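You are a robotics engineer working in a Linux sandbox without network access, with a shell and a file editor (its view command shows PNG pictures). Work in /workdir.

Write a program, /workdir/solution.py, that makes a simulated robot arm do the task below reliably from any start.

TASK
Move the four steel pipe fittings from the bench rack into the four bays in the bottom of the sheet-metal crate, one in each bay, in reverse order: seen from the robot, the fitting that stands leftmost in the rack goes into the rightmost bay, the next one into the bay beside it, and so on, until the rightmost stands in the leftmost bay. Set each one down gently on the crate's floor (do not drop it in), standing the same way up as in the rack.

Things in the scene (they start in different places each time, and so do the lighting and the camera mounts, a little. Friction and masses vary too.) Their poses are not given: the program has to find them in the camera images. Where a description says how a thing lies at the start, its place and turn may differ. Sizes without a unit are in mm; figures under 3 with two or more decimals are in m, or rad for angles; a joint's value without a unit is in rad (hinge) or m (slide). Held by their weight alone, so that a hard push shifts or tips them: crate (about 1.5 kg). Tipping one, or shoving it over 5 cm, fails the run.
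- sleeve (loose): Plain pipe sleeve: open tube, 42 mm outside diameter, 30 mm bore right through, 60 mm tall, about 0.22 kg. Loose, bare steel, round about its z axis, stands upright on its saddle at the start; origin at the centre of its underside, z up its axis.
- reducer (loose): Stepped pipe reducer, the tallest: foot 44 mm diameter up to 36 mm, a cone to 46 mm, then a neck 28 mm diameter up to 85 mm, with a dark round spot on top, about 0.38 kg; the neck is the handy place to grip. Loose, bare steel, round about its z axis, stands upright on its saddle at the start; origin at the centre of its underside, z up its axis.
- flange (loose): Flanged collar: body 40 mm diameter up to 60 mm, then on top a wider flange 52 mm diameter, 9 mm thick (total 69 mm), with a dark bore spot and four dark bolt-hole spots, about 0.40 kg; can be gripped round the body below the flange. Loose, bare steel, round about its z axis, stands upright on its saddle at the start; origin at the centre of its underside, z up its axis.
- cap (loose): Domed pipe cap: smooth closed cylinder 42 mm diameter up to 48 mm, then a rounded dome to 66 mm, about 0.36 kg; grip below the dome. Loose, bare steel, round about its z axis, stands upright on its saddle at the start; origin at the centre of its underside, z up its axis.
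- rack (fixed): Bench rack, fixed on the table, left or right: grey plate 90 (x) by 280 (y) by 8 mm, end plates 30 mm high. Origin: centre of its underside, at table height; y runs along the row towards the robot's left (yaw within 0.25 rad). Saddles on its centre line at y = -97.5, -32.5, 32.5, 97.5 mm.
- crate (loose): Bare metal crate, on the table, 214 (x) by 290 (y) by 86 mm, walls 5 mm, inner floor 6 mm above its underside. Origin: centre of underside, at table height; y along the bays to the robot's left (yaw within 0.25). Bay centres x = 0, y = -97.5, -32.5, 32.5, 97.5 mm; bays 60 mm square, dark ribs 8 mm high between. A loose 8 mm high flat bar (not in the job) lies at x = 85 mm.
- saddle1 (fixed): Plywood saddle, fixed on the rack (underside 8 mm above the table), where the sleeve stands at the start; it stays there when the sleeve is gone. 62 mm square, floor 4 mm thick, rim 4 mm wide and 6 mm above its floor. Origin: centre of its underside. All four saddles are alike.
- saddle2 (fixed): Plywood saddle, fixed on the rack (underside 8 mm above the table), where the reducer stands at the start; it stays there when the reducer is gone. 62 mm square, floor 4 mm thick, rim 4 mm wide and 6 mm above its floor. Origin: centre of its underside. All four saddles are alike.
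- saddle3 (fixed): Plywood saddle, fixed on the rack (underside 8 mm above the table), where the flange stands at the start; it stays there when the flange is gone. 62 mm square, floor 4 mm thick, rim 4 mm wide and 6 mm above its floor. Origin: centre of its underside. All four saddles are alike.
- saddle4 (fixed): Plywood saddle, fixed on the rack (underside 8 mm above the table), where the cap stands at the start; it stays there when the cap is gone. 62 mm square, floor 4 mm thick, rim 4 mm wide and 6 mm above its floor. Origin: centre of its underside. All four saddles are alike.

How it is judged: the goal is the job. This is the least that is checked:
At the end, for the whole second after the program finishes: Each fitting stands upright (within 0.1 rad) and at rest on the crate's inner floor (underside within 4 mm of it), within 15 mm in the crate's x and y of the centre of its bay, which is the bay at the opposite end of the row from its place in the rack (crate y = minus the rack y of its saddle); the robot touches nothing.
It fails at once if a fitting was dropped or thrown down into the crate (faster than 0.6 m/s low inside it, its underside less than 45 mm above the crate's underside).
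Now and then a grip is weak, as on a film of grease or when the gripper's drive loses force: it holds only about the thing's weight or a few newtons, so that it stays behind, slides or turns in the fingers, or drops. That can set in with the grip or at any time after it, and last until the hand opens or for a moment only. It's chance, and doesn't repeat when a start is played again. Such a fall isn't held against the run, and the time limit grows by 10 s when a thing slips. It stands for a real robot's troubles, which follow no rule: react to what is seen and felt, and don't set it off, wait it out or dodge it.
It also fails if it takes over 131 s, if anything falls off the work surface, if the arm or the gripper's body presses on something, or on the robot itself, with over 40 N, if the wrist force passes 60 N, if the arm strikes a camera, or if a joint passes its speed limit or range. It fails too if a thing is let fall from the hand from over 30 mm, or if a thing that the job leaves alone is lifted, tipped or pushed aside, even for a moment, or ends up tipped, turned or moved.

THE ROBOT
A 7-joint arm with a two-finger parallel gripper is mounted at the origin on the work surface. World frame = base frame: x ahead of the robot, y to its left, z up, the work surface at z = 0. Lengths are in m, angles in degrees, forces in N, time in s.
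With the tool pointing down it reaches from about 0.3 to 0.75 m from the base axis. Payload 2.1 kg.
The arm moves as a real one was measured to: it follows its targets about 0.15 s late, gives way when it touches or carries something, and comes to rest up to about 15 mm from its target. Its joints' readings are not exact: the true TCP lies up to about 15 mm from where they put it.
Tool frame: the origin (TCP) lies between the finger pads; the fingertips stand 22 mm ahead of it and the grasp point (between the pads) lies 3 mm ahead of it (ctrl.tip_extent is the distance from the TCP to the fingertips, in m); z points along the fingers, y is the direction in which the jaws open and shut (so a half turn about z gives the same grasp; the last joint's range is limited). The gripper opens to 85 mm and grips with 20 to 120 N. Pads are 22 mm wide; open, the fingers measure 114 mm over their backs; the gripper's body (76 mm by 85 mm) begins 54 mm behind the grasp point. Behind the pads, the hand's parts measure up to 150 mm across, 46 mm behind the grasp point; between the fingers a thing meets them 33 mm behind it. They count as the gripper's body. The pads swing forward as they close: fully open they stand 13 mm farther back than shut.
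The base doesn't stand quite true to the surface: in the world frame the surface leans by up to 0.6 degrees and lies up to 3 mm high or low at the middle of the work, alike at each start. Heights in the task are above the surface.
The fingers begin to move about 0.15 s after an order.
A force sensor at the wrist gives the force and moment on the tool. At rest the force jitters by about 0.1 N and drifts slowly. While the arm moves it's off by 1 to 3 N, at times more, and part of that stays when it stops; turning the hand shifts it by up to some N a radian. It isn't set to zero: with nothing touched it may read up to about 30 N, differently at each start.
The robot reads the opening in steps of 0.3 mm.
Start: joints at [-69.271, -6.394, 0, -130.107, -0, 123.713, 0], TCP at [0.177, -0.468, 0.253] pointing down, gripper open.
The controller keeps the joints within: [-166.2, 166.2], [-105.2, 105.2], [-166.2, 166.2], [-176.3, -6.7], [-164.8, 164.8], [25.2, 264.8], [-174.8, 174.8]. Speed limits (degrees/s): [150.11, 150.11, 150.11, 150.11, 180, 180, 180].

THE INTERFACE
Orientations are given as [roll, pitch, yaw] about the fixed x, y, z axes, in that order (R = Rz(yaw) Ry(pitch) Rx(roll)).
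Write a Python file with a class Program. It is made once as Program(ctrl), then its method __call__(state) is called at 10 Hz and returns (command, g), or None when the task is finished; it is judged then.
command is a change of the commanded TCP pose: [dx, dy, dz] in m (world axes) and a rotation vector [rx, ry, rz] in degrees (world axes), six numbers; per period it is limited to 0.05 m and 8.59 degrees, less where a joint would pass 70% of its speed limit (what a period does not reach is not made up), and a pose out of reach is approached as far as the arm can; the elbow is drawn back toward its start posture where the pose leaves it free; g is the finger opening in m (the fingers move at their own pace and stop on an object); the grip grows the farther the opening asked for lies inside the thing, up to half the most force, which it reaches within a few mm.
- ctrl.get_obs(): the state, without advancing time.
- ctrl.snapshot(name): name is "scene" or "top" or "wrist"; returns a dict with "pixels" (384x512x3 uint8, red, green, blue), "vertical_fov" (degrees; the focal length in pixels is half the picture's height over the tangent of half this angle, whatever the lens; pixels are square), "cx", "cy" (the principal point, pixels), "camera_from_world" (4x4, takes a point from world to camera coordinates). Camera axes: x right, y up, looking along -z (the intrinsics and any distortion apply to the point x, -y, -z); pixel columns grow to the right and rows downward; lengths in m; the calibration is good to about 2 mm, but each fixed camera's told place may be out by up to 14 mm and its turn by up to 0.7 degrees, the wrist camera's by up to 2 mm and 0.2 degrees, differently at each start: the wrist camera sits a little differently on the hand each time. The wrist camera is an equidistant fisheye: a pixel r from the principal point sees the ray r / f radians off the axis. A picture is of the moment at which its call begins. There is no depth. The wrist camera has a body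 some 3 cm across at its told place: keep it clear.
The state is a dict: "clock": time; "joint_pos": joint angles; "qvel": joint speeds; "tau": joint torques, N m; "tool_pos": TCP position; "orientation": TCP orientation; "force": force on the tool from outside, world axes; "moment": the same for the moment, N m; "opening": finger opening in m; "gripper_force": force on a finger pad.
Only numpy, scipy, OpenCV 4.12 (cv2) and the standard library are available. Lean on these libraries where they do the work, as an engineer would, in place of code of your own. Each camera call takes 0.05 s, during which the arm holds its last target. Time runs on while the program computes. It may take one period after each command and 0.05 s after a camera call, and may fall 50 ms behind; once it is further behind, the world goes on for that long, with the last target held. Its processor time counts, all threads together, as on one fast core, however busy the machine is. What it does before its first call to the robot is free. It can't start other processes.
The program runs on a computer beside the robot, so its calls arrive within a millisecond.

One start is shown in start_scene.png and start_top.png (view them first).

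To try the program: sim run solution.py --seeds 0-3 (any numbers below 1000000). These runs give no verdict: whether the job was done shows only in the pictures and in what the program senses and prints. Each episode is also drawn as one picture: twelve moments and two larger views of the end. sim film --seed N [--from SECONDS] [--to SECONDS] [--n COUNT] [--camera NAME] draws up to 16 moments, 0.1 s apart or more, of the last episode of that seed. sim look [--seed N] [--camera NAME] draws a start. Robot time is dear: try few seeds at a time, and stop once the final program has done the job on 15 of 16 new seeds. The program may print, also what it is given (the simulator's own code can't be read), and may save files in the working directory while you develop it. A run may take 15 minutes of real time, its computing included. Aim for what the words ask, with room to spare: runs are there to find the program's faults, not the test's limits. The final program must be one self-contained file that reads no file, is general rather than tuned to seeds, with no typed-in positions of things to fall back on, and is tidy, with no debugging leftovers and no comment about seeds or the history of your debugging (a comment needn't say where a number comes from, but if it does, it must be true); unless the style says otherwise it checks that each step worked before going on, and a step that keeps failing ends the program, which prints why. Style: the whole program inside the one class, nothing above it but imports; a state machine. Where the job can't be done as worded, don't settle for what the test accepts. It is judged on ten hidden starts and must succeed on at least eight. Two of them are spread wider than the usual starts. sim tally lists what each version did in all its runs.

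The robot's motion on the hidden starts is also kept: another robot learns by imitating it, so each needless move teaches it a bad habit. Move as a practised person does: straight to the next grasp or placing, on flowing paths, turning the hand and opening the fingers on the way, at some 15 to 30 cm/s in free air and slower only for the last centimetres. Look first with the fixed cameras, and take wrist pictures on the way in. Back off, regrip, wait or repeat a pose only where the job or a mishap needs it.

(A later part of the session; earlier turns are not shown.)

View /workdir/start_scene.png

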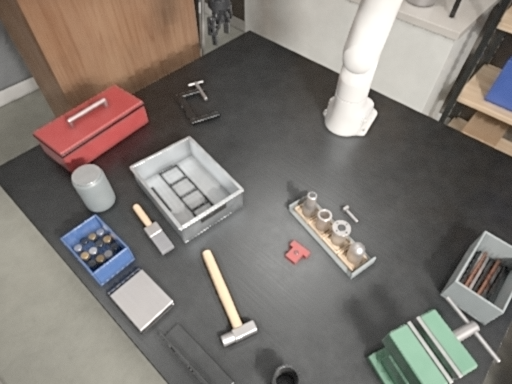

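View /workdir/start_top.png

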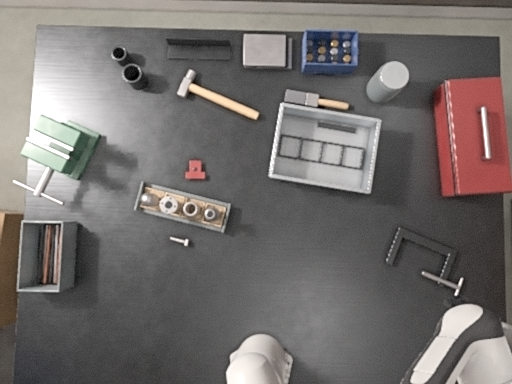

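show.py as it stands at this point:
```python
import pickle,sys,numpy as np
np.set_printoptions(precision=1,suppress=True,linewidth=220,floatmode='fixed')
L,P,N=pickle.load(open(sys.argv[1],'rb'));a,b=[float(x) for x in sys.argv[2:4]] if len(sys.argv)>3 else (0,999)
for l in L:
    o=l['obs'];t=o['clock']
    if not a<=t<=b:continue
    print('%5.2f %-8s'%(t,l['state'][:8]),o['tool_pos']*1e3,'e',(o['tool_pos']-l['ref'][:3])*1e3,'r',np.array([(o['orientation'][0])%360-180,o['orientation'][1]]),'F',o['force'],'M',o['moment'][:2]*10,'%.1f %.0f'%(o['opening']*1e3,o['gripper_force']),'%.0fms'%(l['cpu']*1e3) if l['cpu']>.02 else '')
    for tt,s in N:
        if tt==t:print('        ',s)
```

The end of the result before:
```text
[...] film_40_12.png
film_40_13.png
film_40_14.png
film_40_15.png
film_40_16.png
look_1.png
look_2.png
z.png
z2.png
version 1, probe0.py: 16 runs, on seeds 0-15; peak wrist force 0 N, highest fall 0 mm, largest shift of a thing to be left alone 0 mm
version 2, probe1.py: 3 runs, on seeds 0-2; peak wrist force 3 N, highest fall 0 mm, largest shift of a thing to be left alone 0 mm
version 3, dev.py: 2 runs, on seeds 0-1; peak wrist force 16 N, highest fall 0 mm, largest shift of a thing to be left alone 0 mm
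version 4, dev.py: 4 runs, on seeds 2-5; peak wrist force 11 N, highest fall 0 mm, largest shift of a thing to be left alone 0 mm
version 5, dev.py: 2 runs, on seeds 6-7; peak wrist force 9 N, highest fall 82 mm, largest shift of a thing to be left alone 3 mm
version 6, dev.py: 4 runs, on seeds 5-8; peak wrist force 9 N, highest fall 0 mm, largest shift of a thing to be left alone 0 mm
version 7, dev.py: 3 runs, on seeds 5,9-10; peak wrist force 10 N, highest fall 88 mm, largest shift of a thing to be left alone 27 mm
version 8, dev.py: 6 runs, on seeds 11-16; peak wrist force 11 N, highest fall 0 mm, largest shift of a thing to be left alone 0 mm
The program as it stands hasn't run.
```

```bash
cd /workdir && python3 show.py data/run_219181_5943.pkl 0 12
```

View /workdir/pics/film_40_11.png

```text
 0.00 approach [ 176.9 -467.5  250.9] e [-2.1 -1.9  0.5] r [0.0 0.3] F [-3.8  2.5 -2.9] M [ 0.2 -0.0] 85.4 0 455ms
         locate rack [ 533. -210.    0.] 0.96
         locate crate [413. 186.   0.] 0.86
 0.21 approach [ 176.9 -467.5  250.9] e [-8.4 -7.8  2.0] r [0.0 0.3] F [-3.9  2.5 -2.9] M [0.2 0.1] 85.4 0 
 0.31 approach [ 177.0 -467.5  250.9] e [-18.8 -17.5   4.5] r [-0.0  0.3] F [-4.2  2.1 -3.0] M [-0.0  0.4] 85.1 0 
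 0.41 approach [ 179.6 -465.7  250.0] e [-31.1 -29.4   7.2] r [-0.0  0.4] F [-4.7  1.7 -2.5] M [-0.5  0.9] 85.1 0 
 0.51 approach [ 187.9 -459.4  246.9] e [-41.7 -40.6   8.7] r [-0.1  0.8] F [-5.3  1.3 -3.8] M [-0.7  0.9] 85.1 0 
 0.61 approach [ 202.4 -447.6  242.2] e [-46.8 -47.0   8.7] r [-0.3  1.3] F [-3.9  2.5 -3.4] M [-0.7  0.7] 85.1 0 
 0.71 approach [ 221.9 -431.3  237.4] e [-46.9 -48.9   8.5] r [-0.5  1.7] F [-4.2  1.4 -4.1] M [-0.7  0.2] 85.1 0 
 0.81 approach [ 243.3 -412.1  233.0] e [-45.2 -47.8   8.8] r [-0.8  1.7] F [-3.1  1.1 -2.9] M [-0.2 -0.3] 85.1 0 
 0.91 approach [ 263.5 -392.3  229.1] e [-44.6 -46.2   9.6] r [-0.9  1.6] F [-3.5  1.6 -3.1] M [ 0.0 -0.6] 85.1 0 
 1.01 approach [ 282.3 -373.1  225.4] e [-45.5 -45.2  10.6] r [-1.1  1.4] F [-4.2  2.4 -1.8] M [-0.0 -0.3] 85.1 0 
 1.11 approach [ 300.6 -354.6  221.4] e [-46.8 -44.9  11.3] r [-1.2  1.2] F [-6.2  2.0 -3.7] M [-0.1 -0.3] 85.1 0 
 1.21 approach [ 319.1 -336.2  217.3] e [-47.9 -44.6  11.9] r [-1.2  0.9] F [-3.2  2.8 -3.3] M [-0.3 -0.6] 85.1 0 
 1.31 approach [ 337.3 -317.2  214.1] e [-49.4 -43.9  13.3] r [-1.2  0.6] F [-4.6  2.3 -2.5] M [-0.1 -0.5] 85.1 0 
 1.41 approach [ 355.4 -298.3  211.2] e [-51.0 -43.1  15.1] r [-1.2  0.2] F [-3.7  1.1 -3.9] M [ 0.1 -0.4] 85.1 0 
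 1.51 approach [ 373.6 -279.4  207.1] e [-52.4 -42.4  15.8] r [-1.1 -0.1] F [-3.1  2.3 -2.9] M [ 0.0 -0.7] 85.1 0 
 1.61 approach [ 391.2 -260.1  201.3] e [-54.4 -41.3  14.6] r [-0.9 -0.2] F [-5.6  1.9 -3.1] M [ 0.1 -0.4] 85.1 0 
 1.71 approach [ 409.5 -240.8  195.7] e [-55.7 -40.2  13.8] r [-0.6 -0.2] F [-5.3  2.6 -3.2] M [ 0.1 -0.1] 85.1 0 
 1.81 approach [ 428.9 -221.9  191.5] e [-56.0 -39.5  14.2] r [-0.2  0.1] F [-3.8  2.5 -2.5] M [ 0.1 -0.6] 85.1 0 
 1.91 approach [ 448.2 -204.1  187.6] e [-56.3 -39.9  15.0] r [-0.1  0.1] F [-3.9  2.2 -3.5] M [-0.0 -0.4] 85.1 0 
 2.01 approach [ 467.4 -186.5  183.4] e [-57.8 -38.5  17.2] r [-0.1  0.1] F [-4.0  1.3 -2.9] M [-0.1 -0.4] 85.1 0 150ms
         locate rack [ 551. -222.    0.] 0.71
         fit rack [ 551.1 -221.7    4.9] [ -0.3   0.1 -12.8] 0.33
         ident [[26, 72, 26, 42], [34, 47, 82, 42], [0, 0, 0, 0], [0, 0, 0, 0]] ['reducer', 'flange', 'sleeve', 'cap']
         align reducer rack approach [-1.7  0.7  0. ] 0.65 120
 2.16 descend  [ 494.2 -161.8  176.2] e [-51.0 -23.6  21.7] r [-0.2  0.2] F [-2.9  3.2 -3.3] M [ 1.1 -1.2] 85.1 0 
 2.26 descend  [ 507.8 -151.7  171.7] e [-53.9 -19.0  32.1] r [-0.3  0.2] F [-5.1  2.0 -3.1] M [-0.4  0.0] 79.3 0 124ms
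         locate rack [ 554. -222.    0.] 0.59
         fit rack [ 552.2 -222.3    5.4] [ -0.1  -0.  -12.7] 0.49
         ident [[32, 67, 15, 42], [0, 0, 0, 0], [0, 0, 0, 0], [0, 0, 0, 0]] ['reducer', 'flange', 'sleeve', 'cap']
         align reducer rack descend [-1.   0.7  0. ] 0.56 115
 2.41 descend  [ 532.1 -136.4  161.8] e [-38.5  -7.9  37.3] r [-0.2  0.2] F [-2.8  2.0 -1.8] M [ 0.8 -1.2] 61.4 0 
 2.51 descend  [ 544.8 -131.4  151.2] e [-28.7  -5.0  40.7] r [-0.3  0.2] F [-4.2  2.7 -1.4] M [ 0.1 -0.8] 61.0 0 136ms
         locate rack [ 554. -222.    0.] 0.53
         fit rack [ 552.8 -223.5    4.6] [ -0.2  -0.1 -12.8] 0.49
         ident [[23, 71, 30, 42], [36, 26, 69, 42], [0, 0, 0, 0], [0, 0, 0, 0]] ['reducer', 'flange', 'sleeve', 'cap']
         align reducer rack descend [0. 2. 0.] 0.57 112
 2.66 descend  [ 560.0 -128.2  129.0] e [-14.3  -1.9  31.0] r [-0.6  0.5] F [-2.7  2.5 -2.5] M [ 0.0 -1.2] 61.0 0 
 2.76 descend  [ 565.2 -127.1  115.0] e [-9.1 -0.8 24.4] r [-0.9  0.7] F [-3.1  2.4 -3.0] M [-0.4 -1.0] 61.0 0 
 2.86 descend  [ 567.7 -126.8  102.5] e [-6.7 -0.4 14.2] r [-1.1  0.7] F [-3.5  1.8 -2.9] M [-0.4 -1.0] 61.0 0 
 2.96 descend  [ 568.8 -126.4   92.1] e [-5.5 -0.0  3.8] r [-1.1  0.7] F [-3.9  1.8 -3.1] M [-0.4 -0.7] 61.0 0 
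 3.06 descend  [ 569.9 -126.3   86.4] e [-4.4  0.1 -1.9] r [-1.1  0.7] F [-4.0  2.4 -3.5] M [-0.3 -0.7] 61.0 0 
 3.16 grip     [ 571.7 -126.9   86.0] e [-2.7 -0.6 -2.2] r [-1.0  0.5] F [-4.5  2.5 -2.9] M [-0.2 -0.4] 61.0 0 
 3.26 grip     [ 574.5 -127.9   87.9] e [ 0.2 -1.5 -0.4] r [-0.7  0.3] F [-3.6  2.3 -3.2] M [-0.3 -0.9] 61.0 0 
 3.36 grip     [ 575.9 -128.6   88.6] e [ 1.6 -2.3  0.4] r [-0.6  0.0] F [-4.0  2.8 -3.1] M [-0.2 -0.8] 55.3 0 
 3.46 grip     [ 575.7 -129.2   88.2] e [ 1.4 -2.8 -0.1] r [-0.6 -0.2] F [-3.8  2.5 -2.7] M [-0.1 -0.7] 40.3 0 
 3.56 lift     [ 575.9 -129.7   87.9] e [ 1.6 -3.4 -3.0] r [-0.6 -0.4] F [-5.2  2.9 -3.0] M [1.5 1.6] 26.4 59 
 3.66 lift     [ 576.3 -130.0   88.0] e [  1.9  -3.7 -11.0] r [-0.6 -0.5] F [-5.3  2.8 -0.1] M [0.9 1.3] 26.4 60 
 3.76 lift     [ 576.8 -130.0   88.1] e [  2.4  -3.6 -24.4] r [-0.5 -0.5] F [-4.6  2.7 -4.1] M [0.0 0.2] 26.4 59 
 3.86 lift     [ 577.8 -130.0   88.9] e [  3.5  -3.6 -42.5] r [-0.4 -0.5] F [-4.3  2.7 -7.2] M [-0.2 -0.2] 26.4 59 
 3.96 lift     [ 578.7 -129.9   93.6] e [  4.3  -3.5 -57.6] r [-0.3 -0.4] F [-6.6  3.7 -8.3] M [1.8 8.4] 26.4 59 
 4.06 carry    [ 582.7 -130.5  107.7] e [ 10.2  -6.5 -62.4] r [ 0.5 -0.4] F [-4.2  2.2 -8.4] M [-0.3 -1.1] 26.4 59 34ms
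         load reducer  0.65/0.65@[ 2. -1.  4.]
 4.21 carry    [ 585.5 -131.0  141.3] e [ 18.6 -13.8 -42.2] r [ 1.1 -0.7] F [-4.4  1.9 -5.6] M [-0.5 -1.4] 26.4 59 
 4.31 carry    [ 582.8 -129.3  159.0] e [ 25.1 -23.6 -32.6] r [ 1.0 -0.8] F [-4.0  2.2 -7.0] M [-0.7 -0.2] 26.4 59 
 4.41 carry    [ 579.4 -124.7  173.5] e [ 34.6 -35.0 -20.8] r [ 0.7 -0.8] F [-3.2  1.2 -5.2] M [-1.4 -0.9] 26.4 59 
 4.51 carry    [ 573.4 -115.0  183.8] e [ 45.3 -46.1 -10.5] r [ 0.4 -0.8] F [-3.8  1.4 -4.7] M [-1.4 -1.6] 26.4 59 
 4.61 carry    [ 562.9 -100.0  188.4] e [ 52.1 -52.4  -5.9] r [ 0.0 -0.6] F [-3.8  1.5 -5.5] M [-1.4 -2.3] 26.4 59 
 4.71 carry    [546.7 -80.1 188.3] e [ 53.1 -54.0  -6.1] r [-0.8 -0.5] F [-4.3  1.2 -6.1] M [-1.1 -1.5] 26.4 59 39ms
         load reducer  0.69/0.69@[ 2. -1.  4.]
 4.86 carry    [518.1 -48.2 187.5] e [ 41.8 -43.5  -6.9] r [-2.0 -0.6] F [-4.3  4.2 -6.1] M [ 1.4 -0.5] 26.4 59 
 4.96 carry    [502.8 -33.2 189.3] e [ 44.1 -50.3  -3.9] r [-2.3 -0.8] F [-3.1  0.7 -5.8] M [-1.1 -1.6] 26.4 59 86ms
         locate crate [429.8 172.5   0. ] 0.40
         fit crate [429.7 173.7  -0.1] [ -0.6   0.2 -10.1] 0.49
         load reducer  0.82/0.82@[ 2. -1.  3.]
 5.11 carry    [479.3  -7.2 190.7] e [ 37.6 -45.3  -1.3] r [-2.7 -0.9] F [-5.5  3.6 -5.1] M [ 0.7 -0.7] 26.4 59 
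 5.21 lower    [465.9   8.6 190.9] e [ 36.7 -46.2   1.7] r [-2.7 -0.9] F [-3.9  2.5 -6.2] M [-1.3 -2.2] 26.4 59 65ms
         fit crate [430.3 174.9  -0. ] [ -0.8   0.2 -10. ] 0.45
         load reducer  0.79/0.79@[ 2. -1.  3.]
 5.36 lower    [443.5  36.5 188.6] e [ 23.3 -30.4   7.9] r [-2.8 -1.0] F [-4.4  4.2 -6.4] M [ 1.7 -0.6] 26.4 59 
 5.46 lower    [432.1  49.4 187.7] e [ 16.7 -25.0  21.0] r [-2.6 -1.1] F [-3.9  2.6 -6.0] M [ 0.3 -1.4] 26.4 59 113ms
         fit crate [431.6 176.1   0.6] [ -0.6  -0.1 -10. ] 0.50
         load reducer  0.74/0.74@[ 2. -1.  3.]
 5.61 lower    [417.8  64.6 181.2] e [  3.6 -12.7  31.4] r [-2.3 -1.2] F [-5.5  3.5 -5.4] M [ 1.5 -0.2] 26.4 59 
 5.71 lower    [412.5  69.3 173.8] e [-2.0 -6.5 41.2] r [-2.0 -1.3] F [-4.8  2.0 -5.6] M [ 0.8 -1.1] 26.4 59 106ms
         fit crate [431.9 173.5   0.3] [-0.5 -0.1 -9.8] 0.60
         load reducer  0.70/0.70@[ 2. -1.  3.]
 5.86 lower    [406.7  73.0 155.9] e [-8.0 -1.5 40.5] r [-1.6 -1.1] F [-4.5  2.1 -5.4] M [ 0.4 -0.3] 26.4 59 
 5.96 lower    [406.4  73.9 143.8] e [-8.6 -1.3 42.8] r [-1.5 -0.7] F [-4.1  2.1 -5.5] M [-0.2 -1.0] 26.4 59 129ms
         fit crate [432.1 175.    0.1] [-0.4 -0.1 -9.7] 0.58
         load reducer  0.69/0.69@[ 2. -1.  3.]
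 6.11 lower    [407.7  74.3 122.1] e [-7.5 -1.7 29.8] r [-1.5 -0.3] F [-4.8  2.6 -6.1] M [-0.2 -0.8] 26.4 59 
 6.21 touch    [409.0  74.2 109.3] e [-6.1 -1.8 20.5] r [-1.6 -0.2] F [-3.9  2.6 -5.7] M [-0.5 -1.5] 26.4 59 
 6.31 touch    [410.0  74.5  98.0] e [-5.1 -1.4 12.7] r [-1.7 -0.2] F [-4.0  2.3 -6.8] M [-0.3 -1.5] 26.4 59 
 6.41 release  [410.7  75.4  89.9] e [-4.5 -0.5  4.6] r [-1.7 -0.1] F [-9.8  4.9 20.0] M [ 5.7 18.8] 26.4 62 
 6.51 release  [413.5  76.2  90.4] e [-1.7  0.2  5.1] r [-1.3 -0.1] F [-4.7  3.2 -3.3] M [ 1.3 -0.5] 26.4 60 
 6.61 release  [413.5  76.4  89.8] e [-1.6  0.4  4.5] r [-1.2 -0.1] F [-4.3  2.8 -2.6] M [ 0.1 -0.7] 32.5 0 
 6.71 withdraw [413.6  75.9  89.4] e [-1.6 -0.1  1.7] r [-1.3 -0.1] F [-3.9  2.6 -3.2] M [ 0.0 -0.9] 47.1 0 
 6.81 withdraw [413.6  75.5  89.1] e [-1.5 -0.4 -5.7] r [-1.3 -0.2] F [-4.1  2.7 -3.1] M [ 0.0 -0.9] 60.7 0 
 6.91 withdraw [413.7  75.5  89.1] e [ -1.4  -0.5 -17.4] r [-1.2 -0.1] F [-3.9  2.5 -2.9] M [-0.1 -0.8] 61.0 0 
 7.01 withdraw [414.9  75.9  89.9] e [ -0.2  -0.0 -31.2] r [-1.1 -0.1] F [-4.7  2.4 -3.3] M [-0.1 -0.5] 61.0 0 
 7.11 approach [419.6  76.7  94.3] e [  3.1   3.2 -38.6] r [-0.5  0.0] F [-4.7  2.4 -3.7] M [ 0.1 -0.6] 61.0 0 144ms
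         fit crate [432.2 176.3   1.7] [-0.3 -0.4 -9.6] 0.50
         align reducer crate withdraw [-1. -1.  0.] 0.59 122
         DONE reducer [-0.8 -1.2 -0. ]
 7.26 approach [425.4  76.4 109.8] e [  4.8  10.5 -30.2] r [ 0.5 -0.0] F [-3.4  3.1 -2.9] M [ 0.2 -0.9] 61.0 0 
 7.36 approach [425.5  74.5 121.1] e [ -2.0  21.3 -21.3] r [ 0.7 -0.3] F [-4.3  3.4 -4.2] M [ 0.5 -0.4] 61.0 0 
 7.46 approach [425.7  69.3 132.0] e [-11.3  33.8 -10.5] r [ 0.9 -0.5] F [-4.5  3.1 -2.8] M [ 1.0 -0.1] 61.0 0 
 7.56 approach [427.8  59.7 140.0] e [-21.5  46.9  -2.5] r [ 1.2 -0.5] F [-5.1  3.3 -2.4] M [0.8 0.0] 61.0 0 
 7.66 approach [432.6  45.6 143.9] e [-29.4  56.4   1.3] r [ 1.4 -0.2] F [-4.8  4.5 -2.4] M [1.0 0.0] 61.0 0 
 7.76 approach [440.5  25.8 146.3] e [-34.3  60.1   3.6] r [1.6 0.1] F [-5.2  3.0 -1.5] M [0.7 0.3] 66.8 0 
 7.86 approach [451.6   1.6 147.8] e [-36.0  59.5   5.0] r [1.8 0.2] F [-4.6  1.9 -2.4] M [0.1 0.0] 80.3 0 
 7.96 approach [464.3 -23.3 147.9] e [-36.0  58.2   5.1] r [1.9 0.3] F [-5.1  3.9 -3.0] M [-0.2 -0.2] 85.1 0 
 8.06 approach [477.4 -46.9 146.9] e [-35.6  58.1   4.0] r [2.0 0.3] F [-4.2  1.2 -2.8] M [-0.1 -0.1] 85.1 0 
 8.16 approach [490.6 -69.9 145.5] e [-35.3  58.6   2.5] r [2.0 0.2] F [-3.0  2.8 -3.7] M [ 0.1 -0.1] 85.1 0 
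 8.26 approach [503.5 -93.4 144.6] e [-35.5  57.7   1.4] r [ 2.0 -0.0] F [-4.2  2.4 -3.3] M [ 0.2 -0.2] 85.1 0 97ms
         fit rack [ 554.7 -223.     5.4] [ -0.   -0.  -12.5] 0.42
         ident [[0, 0, 0, 0], [0, 0, 0, 0], [0, 0, 0, 0], [0, 0, 0, 0]] ['reducer', 'flange', 'sleeve', 'cap']
 8.41 approach [ 521.0 -127.2  144.0] e [-28.5  41.4   0.5] r [ 1.9 -0.5] F [-4.0  1.1 -2.2] M [-1.0 -0.4] 85.1 0 
 8.51 descend  [ 530.3 -142.7  143.1] e [-24.8  38.2   2.0] r [ 1.8 -0.7] F [-3.9  2.7 -4.1] M [ 0.5 -0.0] 85.1 0 119ms
         fit rack [ 552.5 -223.2    6.5] [ -0.2  -0.1 -12.6] 0.45
         ident [[0, 0, 0, 0], [34, 40, 69, 42], [0, 0, 0, 0], [0, 0, 0, 0]] ['reducer', 'flange', 'sleeve', 'cap']
         align flange rack approach [-0.3  0.7  0. ] 0.58 121
 8.66 descend  [ 545.0 -166.8  144.0] e [-12.9  21.5  10.8] r [ 1.8 -1.0] F [-3.2  1.8 -1.5] M [-0.7 -0.8] 85.1 0 
 8.76 descend  [ 550.7 -177.5  142.2] e [-7.7 13.8 23.2] r [ 1.5 -1.2] F [-4.2  2.4 -2.3] M [-0.1 -0.6] 85.1 0 101ms
         fit rack [ 551.1 -224.2    5.5] [ -0.4  -0.1 -12.7] 0.50
         ident [[0, 0, 0, 0], [26, 53, 69, 41], [0, 0, 0, 0], [0, 0, 0, 0]] ['reducer', 'flange', 'sleeve', 'cap']
         align flange rack descend [-0.7  0.7  0. ] 0.54 127
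 8.91 descend  [ 555.0 -188.1  134.1] e [-2.6  3.7 30.3] r [ 1.1 -1.3] F [-3.9  1.4 -2.2] M [-0.3 -0.6] 85.1 0 
 9.01 descend  [ 553.9 -190.2  125.2] e [-3.1  1.2 35.9] r [ 0.4 -1.3] F [-3.8  1.5 -1.9] M [-0.2 -0.8] 85.1 0 95ms
         fit rack [ 550.  -223.5    3.7] [ -0.5  -0.1 -12.7] 0.52
         ident [[0, 0, 0, 0], [24, 54, 73, 42], [0, 0, 0, 0], [0, 0, 0, 0]] ['reducer', 'flange', 'sleeve', 'cap']
         align flange rack descend [-0.7  0.7  0. ] 0.57 126
 9.16 descend  [ 549.7 -189.7  105.9] e [-6.8  1.3 25.8] r [-0.9 -1.3] F [-4.1  1.7 -3.4] M [ 0.2 -0.5] 85.1 0 
 9.26 descend  [ 549.5 -189.9   94.7] e [-7.0  1.2 17.3] r [-1.1 -1.3] F [-4.3  2.3 -2.9] M [ 0.2 -0.9] 85.1 0 
 9.36 descend  [ 549.7 -190.1   84.1] e [-6.8  0.9  6.7] r [-1.2 -1.4] F [-4.3  2.6 -3.8] M [ 0.0 -0.7] 85.1 0 
 9.46 descend  [ 550.5 -190.4   76.6] e [-6.0  0.6 -0.8] r [-1.2 -1.4] F [-4.1  2.8 -3.7] M [ 0.0 -0.7] 85.1 0 
 9.56 descend  [ 552.7 -190.9   74.9] e [-3.8  0.1 -2.5] r [-1.1 -1.4] F [-4.2  2.2 -3.7] M [ 0.1 -0.8] 85.1 0 
 9.66 grip     [ 556.0 -191.6   77.0] e [-0.5 -0.6 -0.4] r [-0.7 -1.4] F [-3.4  2.2 -3.0] M [ 0.0 -1.1] 85.1 0 
 9.76 grip     [ 558.1 -191.9   78.5] e [ 1.6 -0.9  1.1] r [-0.5 -1.3] F [-4.2  2.8 -2.6] M [ 0.1 -0.9] 85.1 0 
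 9.86 grip     [ 558.4 -191.8   78.7] e [ 1.9 -0.8  1.3] r [-0.4 -1.3] F [-4.4  2.7 -2.8] M [ 0.2 -0.7] 79.3 0 
 9.96 grip     [ 558.4 -191.7   78.7] e [ 1.9 -0.7  1.3] r [-0.4 -1.3] F [-4.4  2.6 -2.7] M [ 0.1 -0.8] 65.8 0 
10.06 grip     [ 558.4 -191.7   78.7] e [ 1.9 -0.6  1.2] r [-0.4 -1.2] F [-2.2  2.4  7.2] M [-0.5 -9.2] 51.2 16 
10.16 lift     [ 559.2 -191.8   79.1] e [ 2.7 -0.8 -1.0] r [-0.3 -1.2] F [-4.8  2.5 -2.1] M [0.4 2.8] 49.8 63 
10.26 lift     [ 559.2 -191.8   79.1] e [ 2.7 -0.8 -9.2] r [-0.3 -1.1] F [-4.8  2.6 -0.2] M [0.8 2.7] 49.8 63 
10.36 lift     [ 559.3 -191.9   79.2] e [  2.8  -0.8 -22.7] r [-0.3 -1.1] F [-5.2  2.6 -2.2] M [1.0 3.4] 49.8 63 
10.46 lift     [ 559.9 -191.9   79.6] e [  3.4  -0.9 -41.3] r [-0.3 -1.1] F [-4.6  3.0 -8.0] M [0.3 0.1] 49.8 63 
10.56 lift     [ 563.2 -192.7   83.9] e [  6.7  -1.7 -57.0] r [ 0.2 -1.1] F [-3.7  2.7 -9.2] M [ 0.1 -0.6] 49.8 63 
10.66 carry    [ 566.1 -193.6   96.3] e [ 10.6  -5.2 -63.6] r [ 0.5 -1.1] F [-4.2  2.7 -8.9] M [ 0.0 -0.7] 49.8 63 46ms
         load flange  0.78/0.78@[ 2. -1.  4.]
10.81 carry    [ 567.9 -194.2  128.6] e [ 15.6 -13.9 -44.9] r [ 0.9 -0.9] F [-4.1  2.6 -6.7] M [-0.5 -1.3] 49.8 63 
10.91 carry    [ 565.6 -192.5  147.1] e [ 18.5 -25.6 -34.6] r [ 0.8 -0.8] F [-4.6  2.6 -7.7] M [-1.0 -0.0] 49.8 63 
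11.01 carry    [ 563.2 -187.4  162.3] e [ 23.4 -39.4 -22.1] r [ 0.6 -0.5] F [-4.3  1.8 -7.1] M [-1.7 -0.7] 49.8 63 
11.11 carry    [ 559.7 -177.0  173.2] e [ 29.2 -53.2 -11.2] r [ 0.4 -0.2] F [-4.3  1.1 -6.4] M [-2.0 -1.0] 49.8 63 
11.21 carry    [ 553.4 -160.3  178.1] e [ 32.7 -61.6  -6.3] r [0.1 0.0] F [-3.3  0.4 -5.9] M [-2.7 -1.4] 49.8 63 
11.31 carry    [ 543.8 -136.4  177.9] e [ 32.7 -62.8  -6.6] r [-0.6  0.3] F [-3.3  1.0 -7.3] M [-2.0 -1.1] 49.8 63 50ms
         load flange  0.79/0.79@[ 2. -1.  4.]
11.46 carry    [526.5 -96.2 176.4] e [ 25.2 -47.6  -8.0] r [-1.7  0.4] F [-4.3  5.2 -8.7] M [ 2.3 -0.8] 49.8 63 
11.56 carry    [516.9 -78.1 177.7] e [ 25.3 -54.7  -6.7] r [-2.0  0.4] F [-4.3  1.4 -7.6] M [-1.6 -1.5] 49.8 63 
11.66 carry    [507.0 -58.5 178.9] e [ 25.1 -60.1  -5.5] r [-2.3  0.3] F [-3.9  0.3 -7.7] M [-2.4 -1.6] 49.8 63 
11.76 carry    [496.6 -33.5 179.7] e [ 24.5 -60.2  -4.7] r [-2.6  0.1] F [-1.9  2.0 -6.8] M [-1.2 -1.6] 49.8 63 
11.86 carry    [486.4  -6.4 180.2] e [ 23.9 -58.2  -4.2] r [-2.6 -0.3] F [-4.5  3.3 -6.9] M [-0.2 -1.8] 49.8 63 
11.96 carry    [476.0  19.2 180.5] e [ 24.0 -57.0  -3.4] r [-2.6 -0.6] F [-4.6  2.6 -6.9] M [ 0.2 -1.7] 49.8 63 64ms
         fit crate [430.9 174.9  -0.4] [ -0.8   0.2 -10. ] 0.46
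         load flange  0.82/0.82@[ 2. -1.  4.]
```

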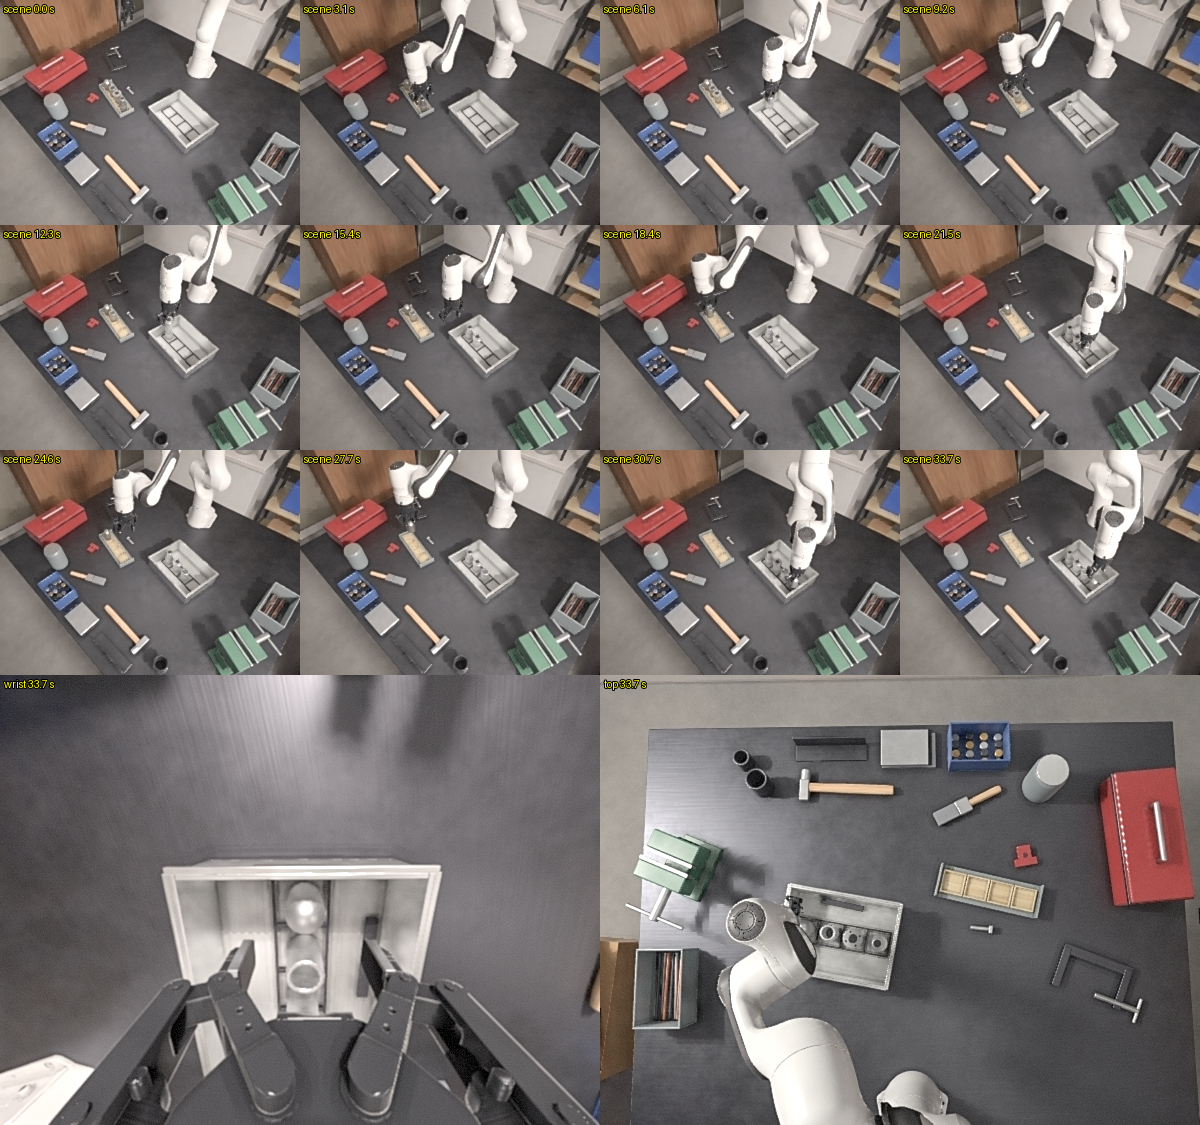

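```bash
cd /workdir && cat > lat.py <<'E'
import pickle,sys,numpy as np
from scipy.spatial.transform import Rotation as R
np.set_printoptions(precision=1,suppress=True,linewidth=220,floatmode='fixed')
for f in sys.argv[1:]:
    L,P,N=pickle.load(open(f,'rb'));print(f)
    for i in range(2,len(L)):
        if L[i-1]['state']!=L[i]['state']=='release':
            out=[]
            ze=L[i]['zexp']
            j=i
            while L[j]['obs']['tool_pos'][2]-ze<0.012: j-=1
            for k in (j-3,j,i,i+2):
                o=L[k]['obs'];h=R.from_euler('xyz',o['orientation'],degrees=True).apply([0,0,L[k]['grasp']['height']])
                e=(o['tool_pos']-L[k]['ref'][:3])*1e3
                out.append('z%5.1f e%s tilt%s'%((o['tool_pos'][2]-ze)*1e3,e[:2],h[:2]*1e3))
            v=(L[i-2]['obs']['tool_pos'][2]-L[i-1]['obs']['tool_pos'][2])*1e4
            print('  ',' | '.join(out),'b',L[j]['bias'][:2]*1e3,'v%.0f'%v,'F%.0f'%(L[i]['obs']['force'][2]-L[i-2]['obs']['force'][2]))
E
python3 lat.py data/run_219105_0272.pkl data/run_219105_3868.pkl data/run_219113_6966.pkl data/run_219181_5943.pkl data/run_219251_2027.pkl data/run_219298_6827.pkl
```

```text
data/run_219105_0272.pkl
   z 53.4 e[-4.7  4.9] tilt[-1.3 -0.3] | z 15.2 e[-4.6  3.6] tilt[-1.3 -0.3] | z  2.3 e[0.4 0.8] tilt[-0.9 -0.1] | z  1.5 e[0.9 0.4] tilt[-0.8 -0.0] b [ 4.7 -1.1] v5 F9
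   z 58.5 e[-3.6  1.7] tilt[-2.1 -0.6] | z 13.7 e[-2.4  1.6] tilt[-2.3 -0.5] | z  1.7 e[-0.4  1.1] tilt[-1.8 -0.4] | z  1.1 e[0.2 0.9] tilt[-1.5 -0.3] b [ 3.9 -0.1] v3 F6
   z 55.7 e[-4.1  1.0] tilt[-2.2 -0.9] | z 16.9 e[-2.4  0.8] tilt[-2.4 -0.9] | z  0.9 e[ 0.1 -0.0] tilt[-1.8 -0.8] | z  0.2 e[ 0.6 -0.2] tilt[-1.7 -0.7] b [3.2 0.4] v21 F7
   z 61.4 e[-5.1  1.3] tilt[-1.1 -0.6] | z 16.6 e[-4.2  0.2] tilt[-1.1 -0.6] | z  1.2 e[-2.4  0.6] tilt[-0.9 -0.5] | z  0.7 e[-0.3  0.1] tilt[-0.8 -0.5] b [3.4 0.4] v13 F9
data/run_219105_3868.pkl
   z 56.0 e[-6.7  6.2] tilt[-1.0 -0.7] | z 13.7 e[-7.2  1.8] tilt[-1.2 -0.7] | z  3.2 e[-0.9  0.6] tilt[-0.9 -0.7] | z  2.6 e[-0.3  0.3] tilt[-0.9 -0.6] b [4.6 0.2] v8 F8
   z 57.1 e[-7.6  3.0] tilt[-1.9 -1.4] | z 13.3 e[-5.4  1.5] tilt[-2.1 -1.3] | z  1.9 e[-1.8  1.6] tilt[-1.5 -0.8] | z  1.5 e[-0.5  0.9] tilt[-1.3 -0.7] b [4.0 0.7] v3 F17
   z 52.1 e[-8.5  1.0] tilt[-1.7 -1.2] | z 14.5 e[-6.3  1.2] tilt[-1.7 -1.3] | z  1.5 e[-1.7  0.7] tilt[-1.4 -1.0] | z  1.0 e[-0.6  0.4] tilt[-1.3 -0.9] b [4.1 0.7] v2 F9
   z 59.1 e[-7.8  0.8] tilt[-0.9 -0.8] | z 14.4 e[-6.9 -0.4] tilt[-0.9 -0.8] | z  1.6 e[-0.9 -0.4] tilt[-0.7 -0.8] | z  0.8 e[-0.4 -0.4] tilt[-0.7 -0.8] b [3.8 0.6] v29 F9
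data/run_219113_6966.pkl
   z 56.7 e[-6.7  4.6] tilt[-1.3 -0.6] | z 14.1 e[-6.0  3.6] tilt[-1.3 -0.5] | z  3.1 e[0.1 1.4] tilt[-0.8 -0.2] | z  2.1 e[0.2 1.2] tilt[-0.8 -0.1] b [ 4.8 -0.2] v11 F8
   z 56.5 e[-7.1  2.7] tilt[-1.9 -1.1] | z 12.9 e[-4.9  2.4] tilt[-2.0 -1.0] | z  2.3 e[-0.5  2.3] tilt[-1.2 -0.3] | z  1.2 e[-0.2  1.9] tilt[-1.1 -0.0] b [4.3 0.4] v16 F8
   z 57.2 e[-7.5  1.8] tilt[-2.2 -1.4] | z 13.0 e[-4.6  1.5] tilt[-2.3 -1.4] | z  0.7 e[-1.2  1.8] tilt[-1.6 -0.7] | z -0.0 e[-0.5  1.4] tilt[-1.4 -0.5] b [4.0 0.8] v21 F8
   z 58.4 e[-7.8  1.7] tilt[-1.0 -0.9] | z 14.1 e[-6.9  0.2] tilt[-1.0 -0.8] | z  1.1 e[-0.7  0.2] tilt[-0.8 -0.6] | z  0.1 e[-0.2  0.2] tilt[-0.7 -0.5] b [4.3 0.8] v30 F5
data/run_219181_5943.pkl
   z 65.4 e[-8.6 -1.3] tilt[-1.9 -0.6] | z 19.5 e[-5.1 -1.4] tilt[-2.0  0.1] | z 11.4 e[-4.5 -0.5] tilt[-2.0  0.2] | z 11.4 e[-1.6  0.4] tilt[-1.5  0.1] b [3.2 0.4] v113 F26
   z 64.0 e[-7.9 -3.6] tilt[-1.8 -0.4] | z 17.4 e[-4.8 -1.5] tilt[-2.0 -0.1] | z  3.2 e[-3.2 -0.8] tilt[-1.7 -0.1] | z  2.8 e[-1.1 -0.4] tilt[-1.4 -0.1] b [3.5 0.7] v17 F9
   z 62.6 e[-6.9 -4.4] tilt[-1.0 -0.2] | z 17.8 e[-5.5 -3.5] tilt[-1.1 -0.1] | z  1.3 e[-1.3 -0.9] tilt[-0.9 -0.1] | z  1.0 e[ 0.9 -0.1] tilt[-0.7 -0.1] b [4.0 1.0] v18 F22
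   z 54.5 e[-6.1 -4.4] tilt[-1.2 -0.2] | z 16.1 e[-4.8 -4.1] tilt[-1.3 -0.2] | z  1.2 e[-0.5 -1.3] tilt[-1.0 -0.3] | z  0.8 e[ 1.0 -0.6] tilt[-0.8 -0.4] b [4.8 1.7] v9 F12
data/run_219251_2027.pkl
   z 59.6 e[-5.6  5.4] tilt[-0.9 -0.4] | z 16.4 e[-5.2  2.3] tilt[-0.9 -0.5] | z  1.8 e[-0.7  0.8] tilt[-0.8 -0.4] | z  0.1 e[0.5 0.2] tilt[-0.6 -0.4] b [ 4.7 -0.2] v10 F5
   z 60.9 e[-3.9  0.3] tilt[-2.2 -1.0] | z 17.0 e[-2.5  0.2] tilt[-2.2 -1.0] | z  1.5 e[ 0.5 -0.3] tilt[-1.6 -0.9] | z  0.6 e[ 1.3 -0.3] tilt[-1.3 -0.9] b [3.0 0.6] v12 F8
   z 63.0 e[-6.4  0.1] tilt[-1.2 -0.6] | z 17.3 e[-4.6  0.5] tilt[-1.2 -0.6] | z  1.1 e[-2.4  0.2] tilt[-0.9 -0.6] | z  0.8 e[ 0.2 -0.0] tilt[-0.7 -0.6] b [3.3 0.5] v13 F19
   z 62.3 e[-7.6  0.5] tilt[-1.7 -0.7] | z 17.8 e[-4.2 -1.7] tilt[-1.7 -1.1] | z  0.7 e[-2.2 -0.3] tilt[-1.4 -1.0] | z  0.2 e[-0.6 -0.3] tilt[-1.0 -1.0] b [3.0 0.4] v14 F9
data/run_219298_6827.pkl
   z 59.4 e[-9.2 -3.9] tilt[-2.1 -0.3] | z 17.4 e[-5.4 -2.2] tilt[-2.2 -0.1] | z  2.8 e[-1.0 -0.5] tilt[-1.6 -0.1] | z  1.9 e[-0.0 -0.2] tilt[-1.3 -0.2] b [3.2 0.8] v10 F9
   z 61.2 e[-9.3 -5.3] tilt[-1.1 -0.1] | z 16.9 e[-5.1 -3.1] tilt[-1.2 -0.1] | z  2.8 e[-0.7 -0.6] tilt[-1.0 -0.2] | z  2.2 e[ 0.1 -0.3] tilt[-0.9 -0.2] b [4.4 1.3] v17 F8
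   z 54.9 e[-6.8 -6.0] tilt[-1.0 -0.2] | z 16.6 e[-5.3 -4.2] tilt[-1.1 -0.1] | z  0.3 e[-0.0 -1.0] tilt[-0.8 -0.3] | z -0.4 e[ 0.6 -0.6] tilt[-0.7 -0.4] b [4.4 1.5] v27 F12
   z 57.3 e[-6.2 -6.6] tilt[-1.8 -0.4] | z 13.8 e[-5.1 -4.7] tilt[-2.0 -0.4] | z  0.1 e[ 0.4 -1.3] tilt[-1.1 -0.9] | z -1.1 e[ 0.9 -1.1] tilt[-0.8 -1.1] b [4.4 1.7] v14 F9
```

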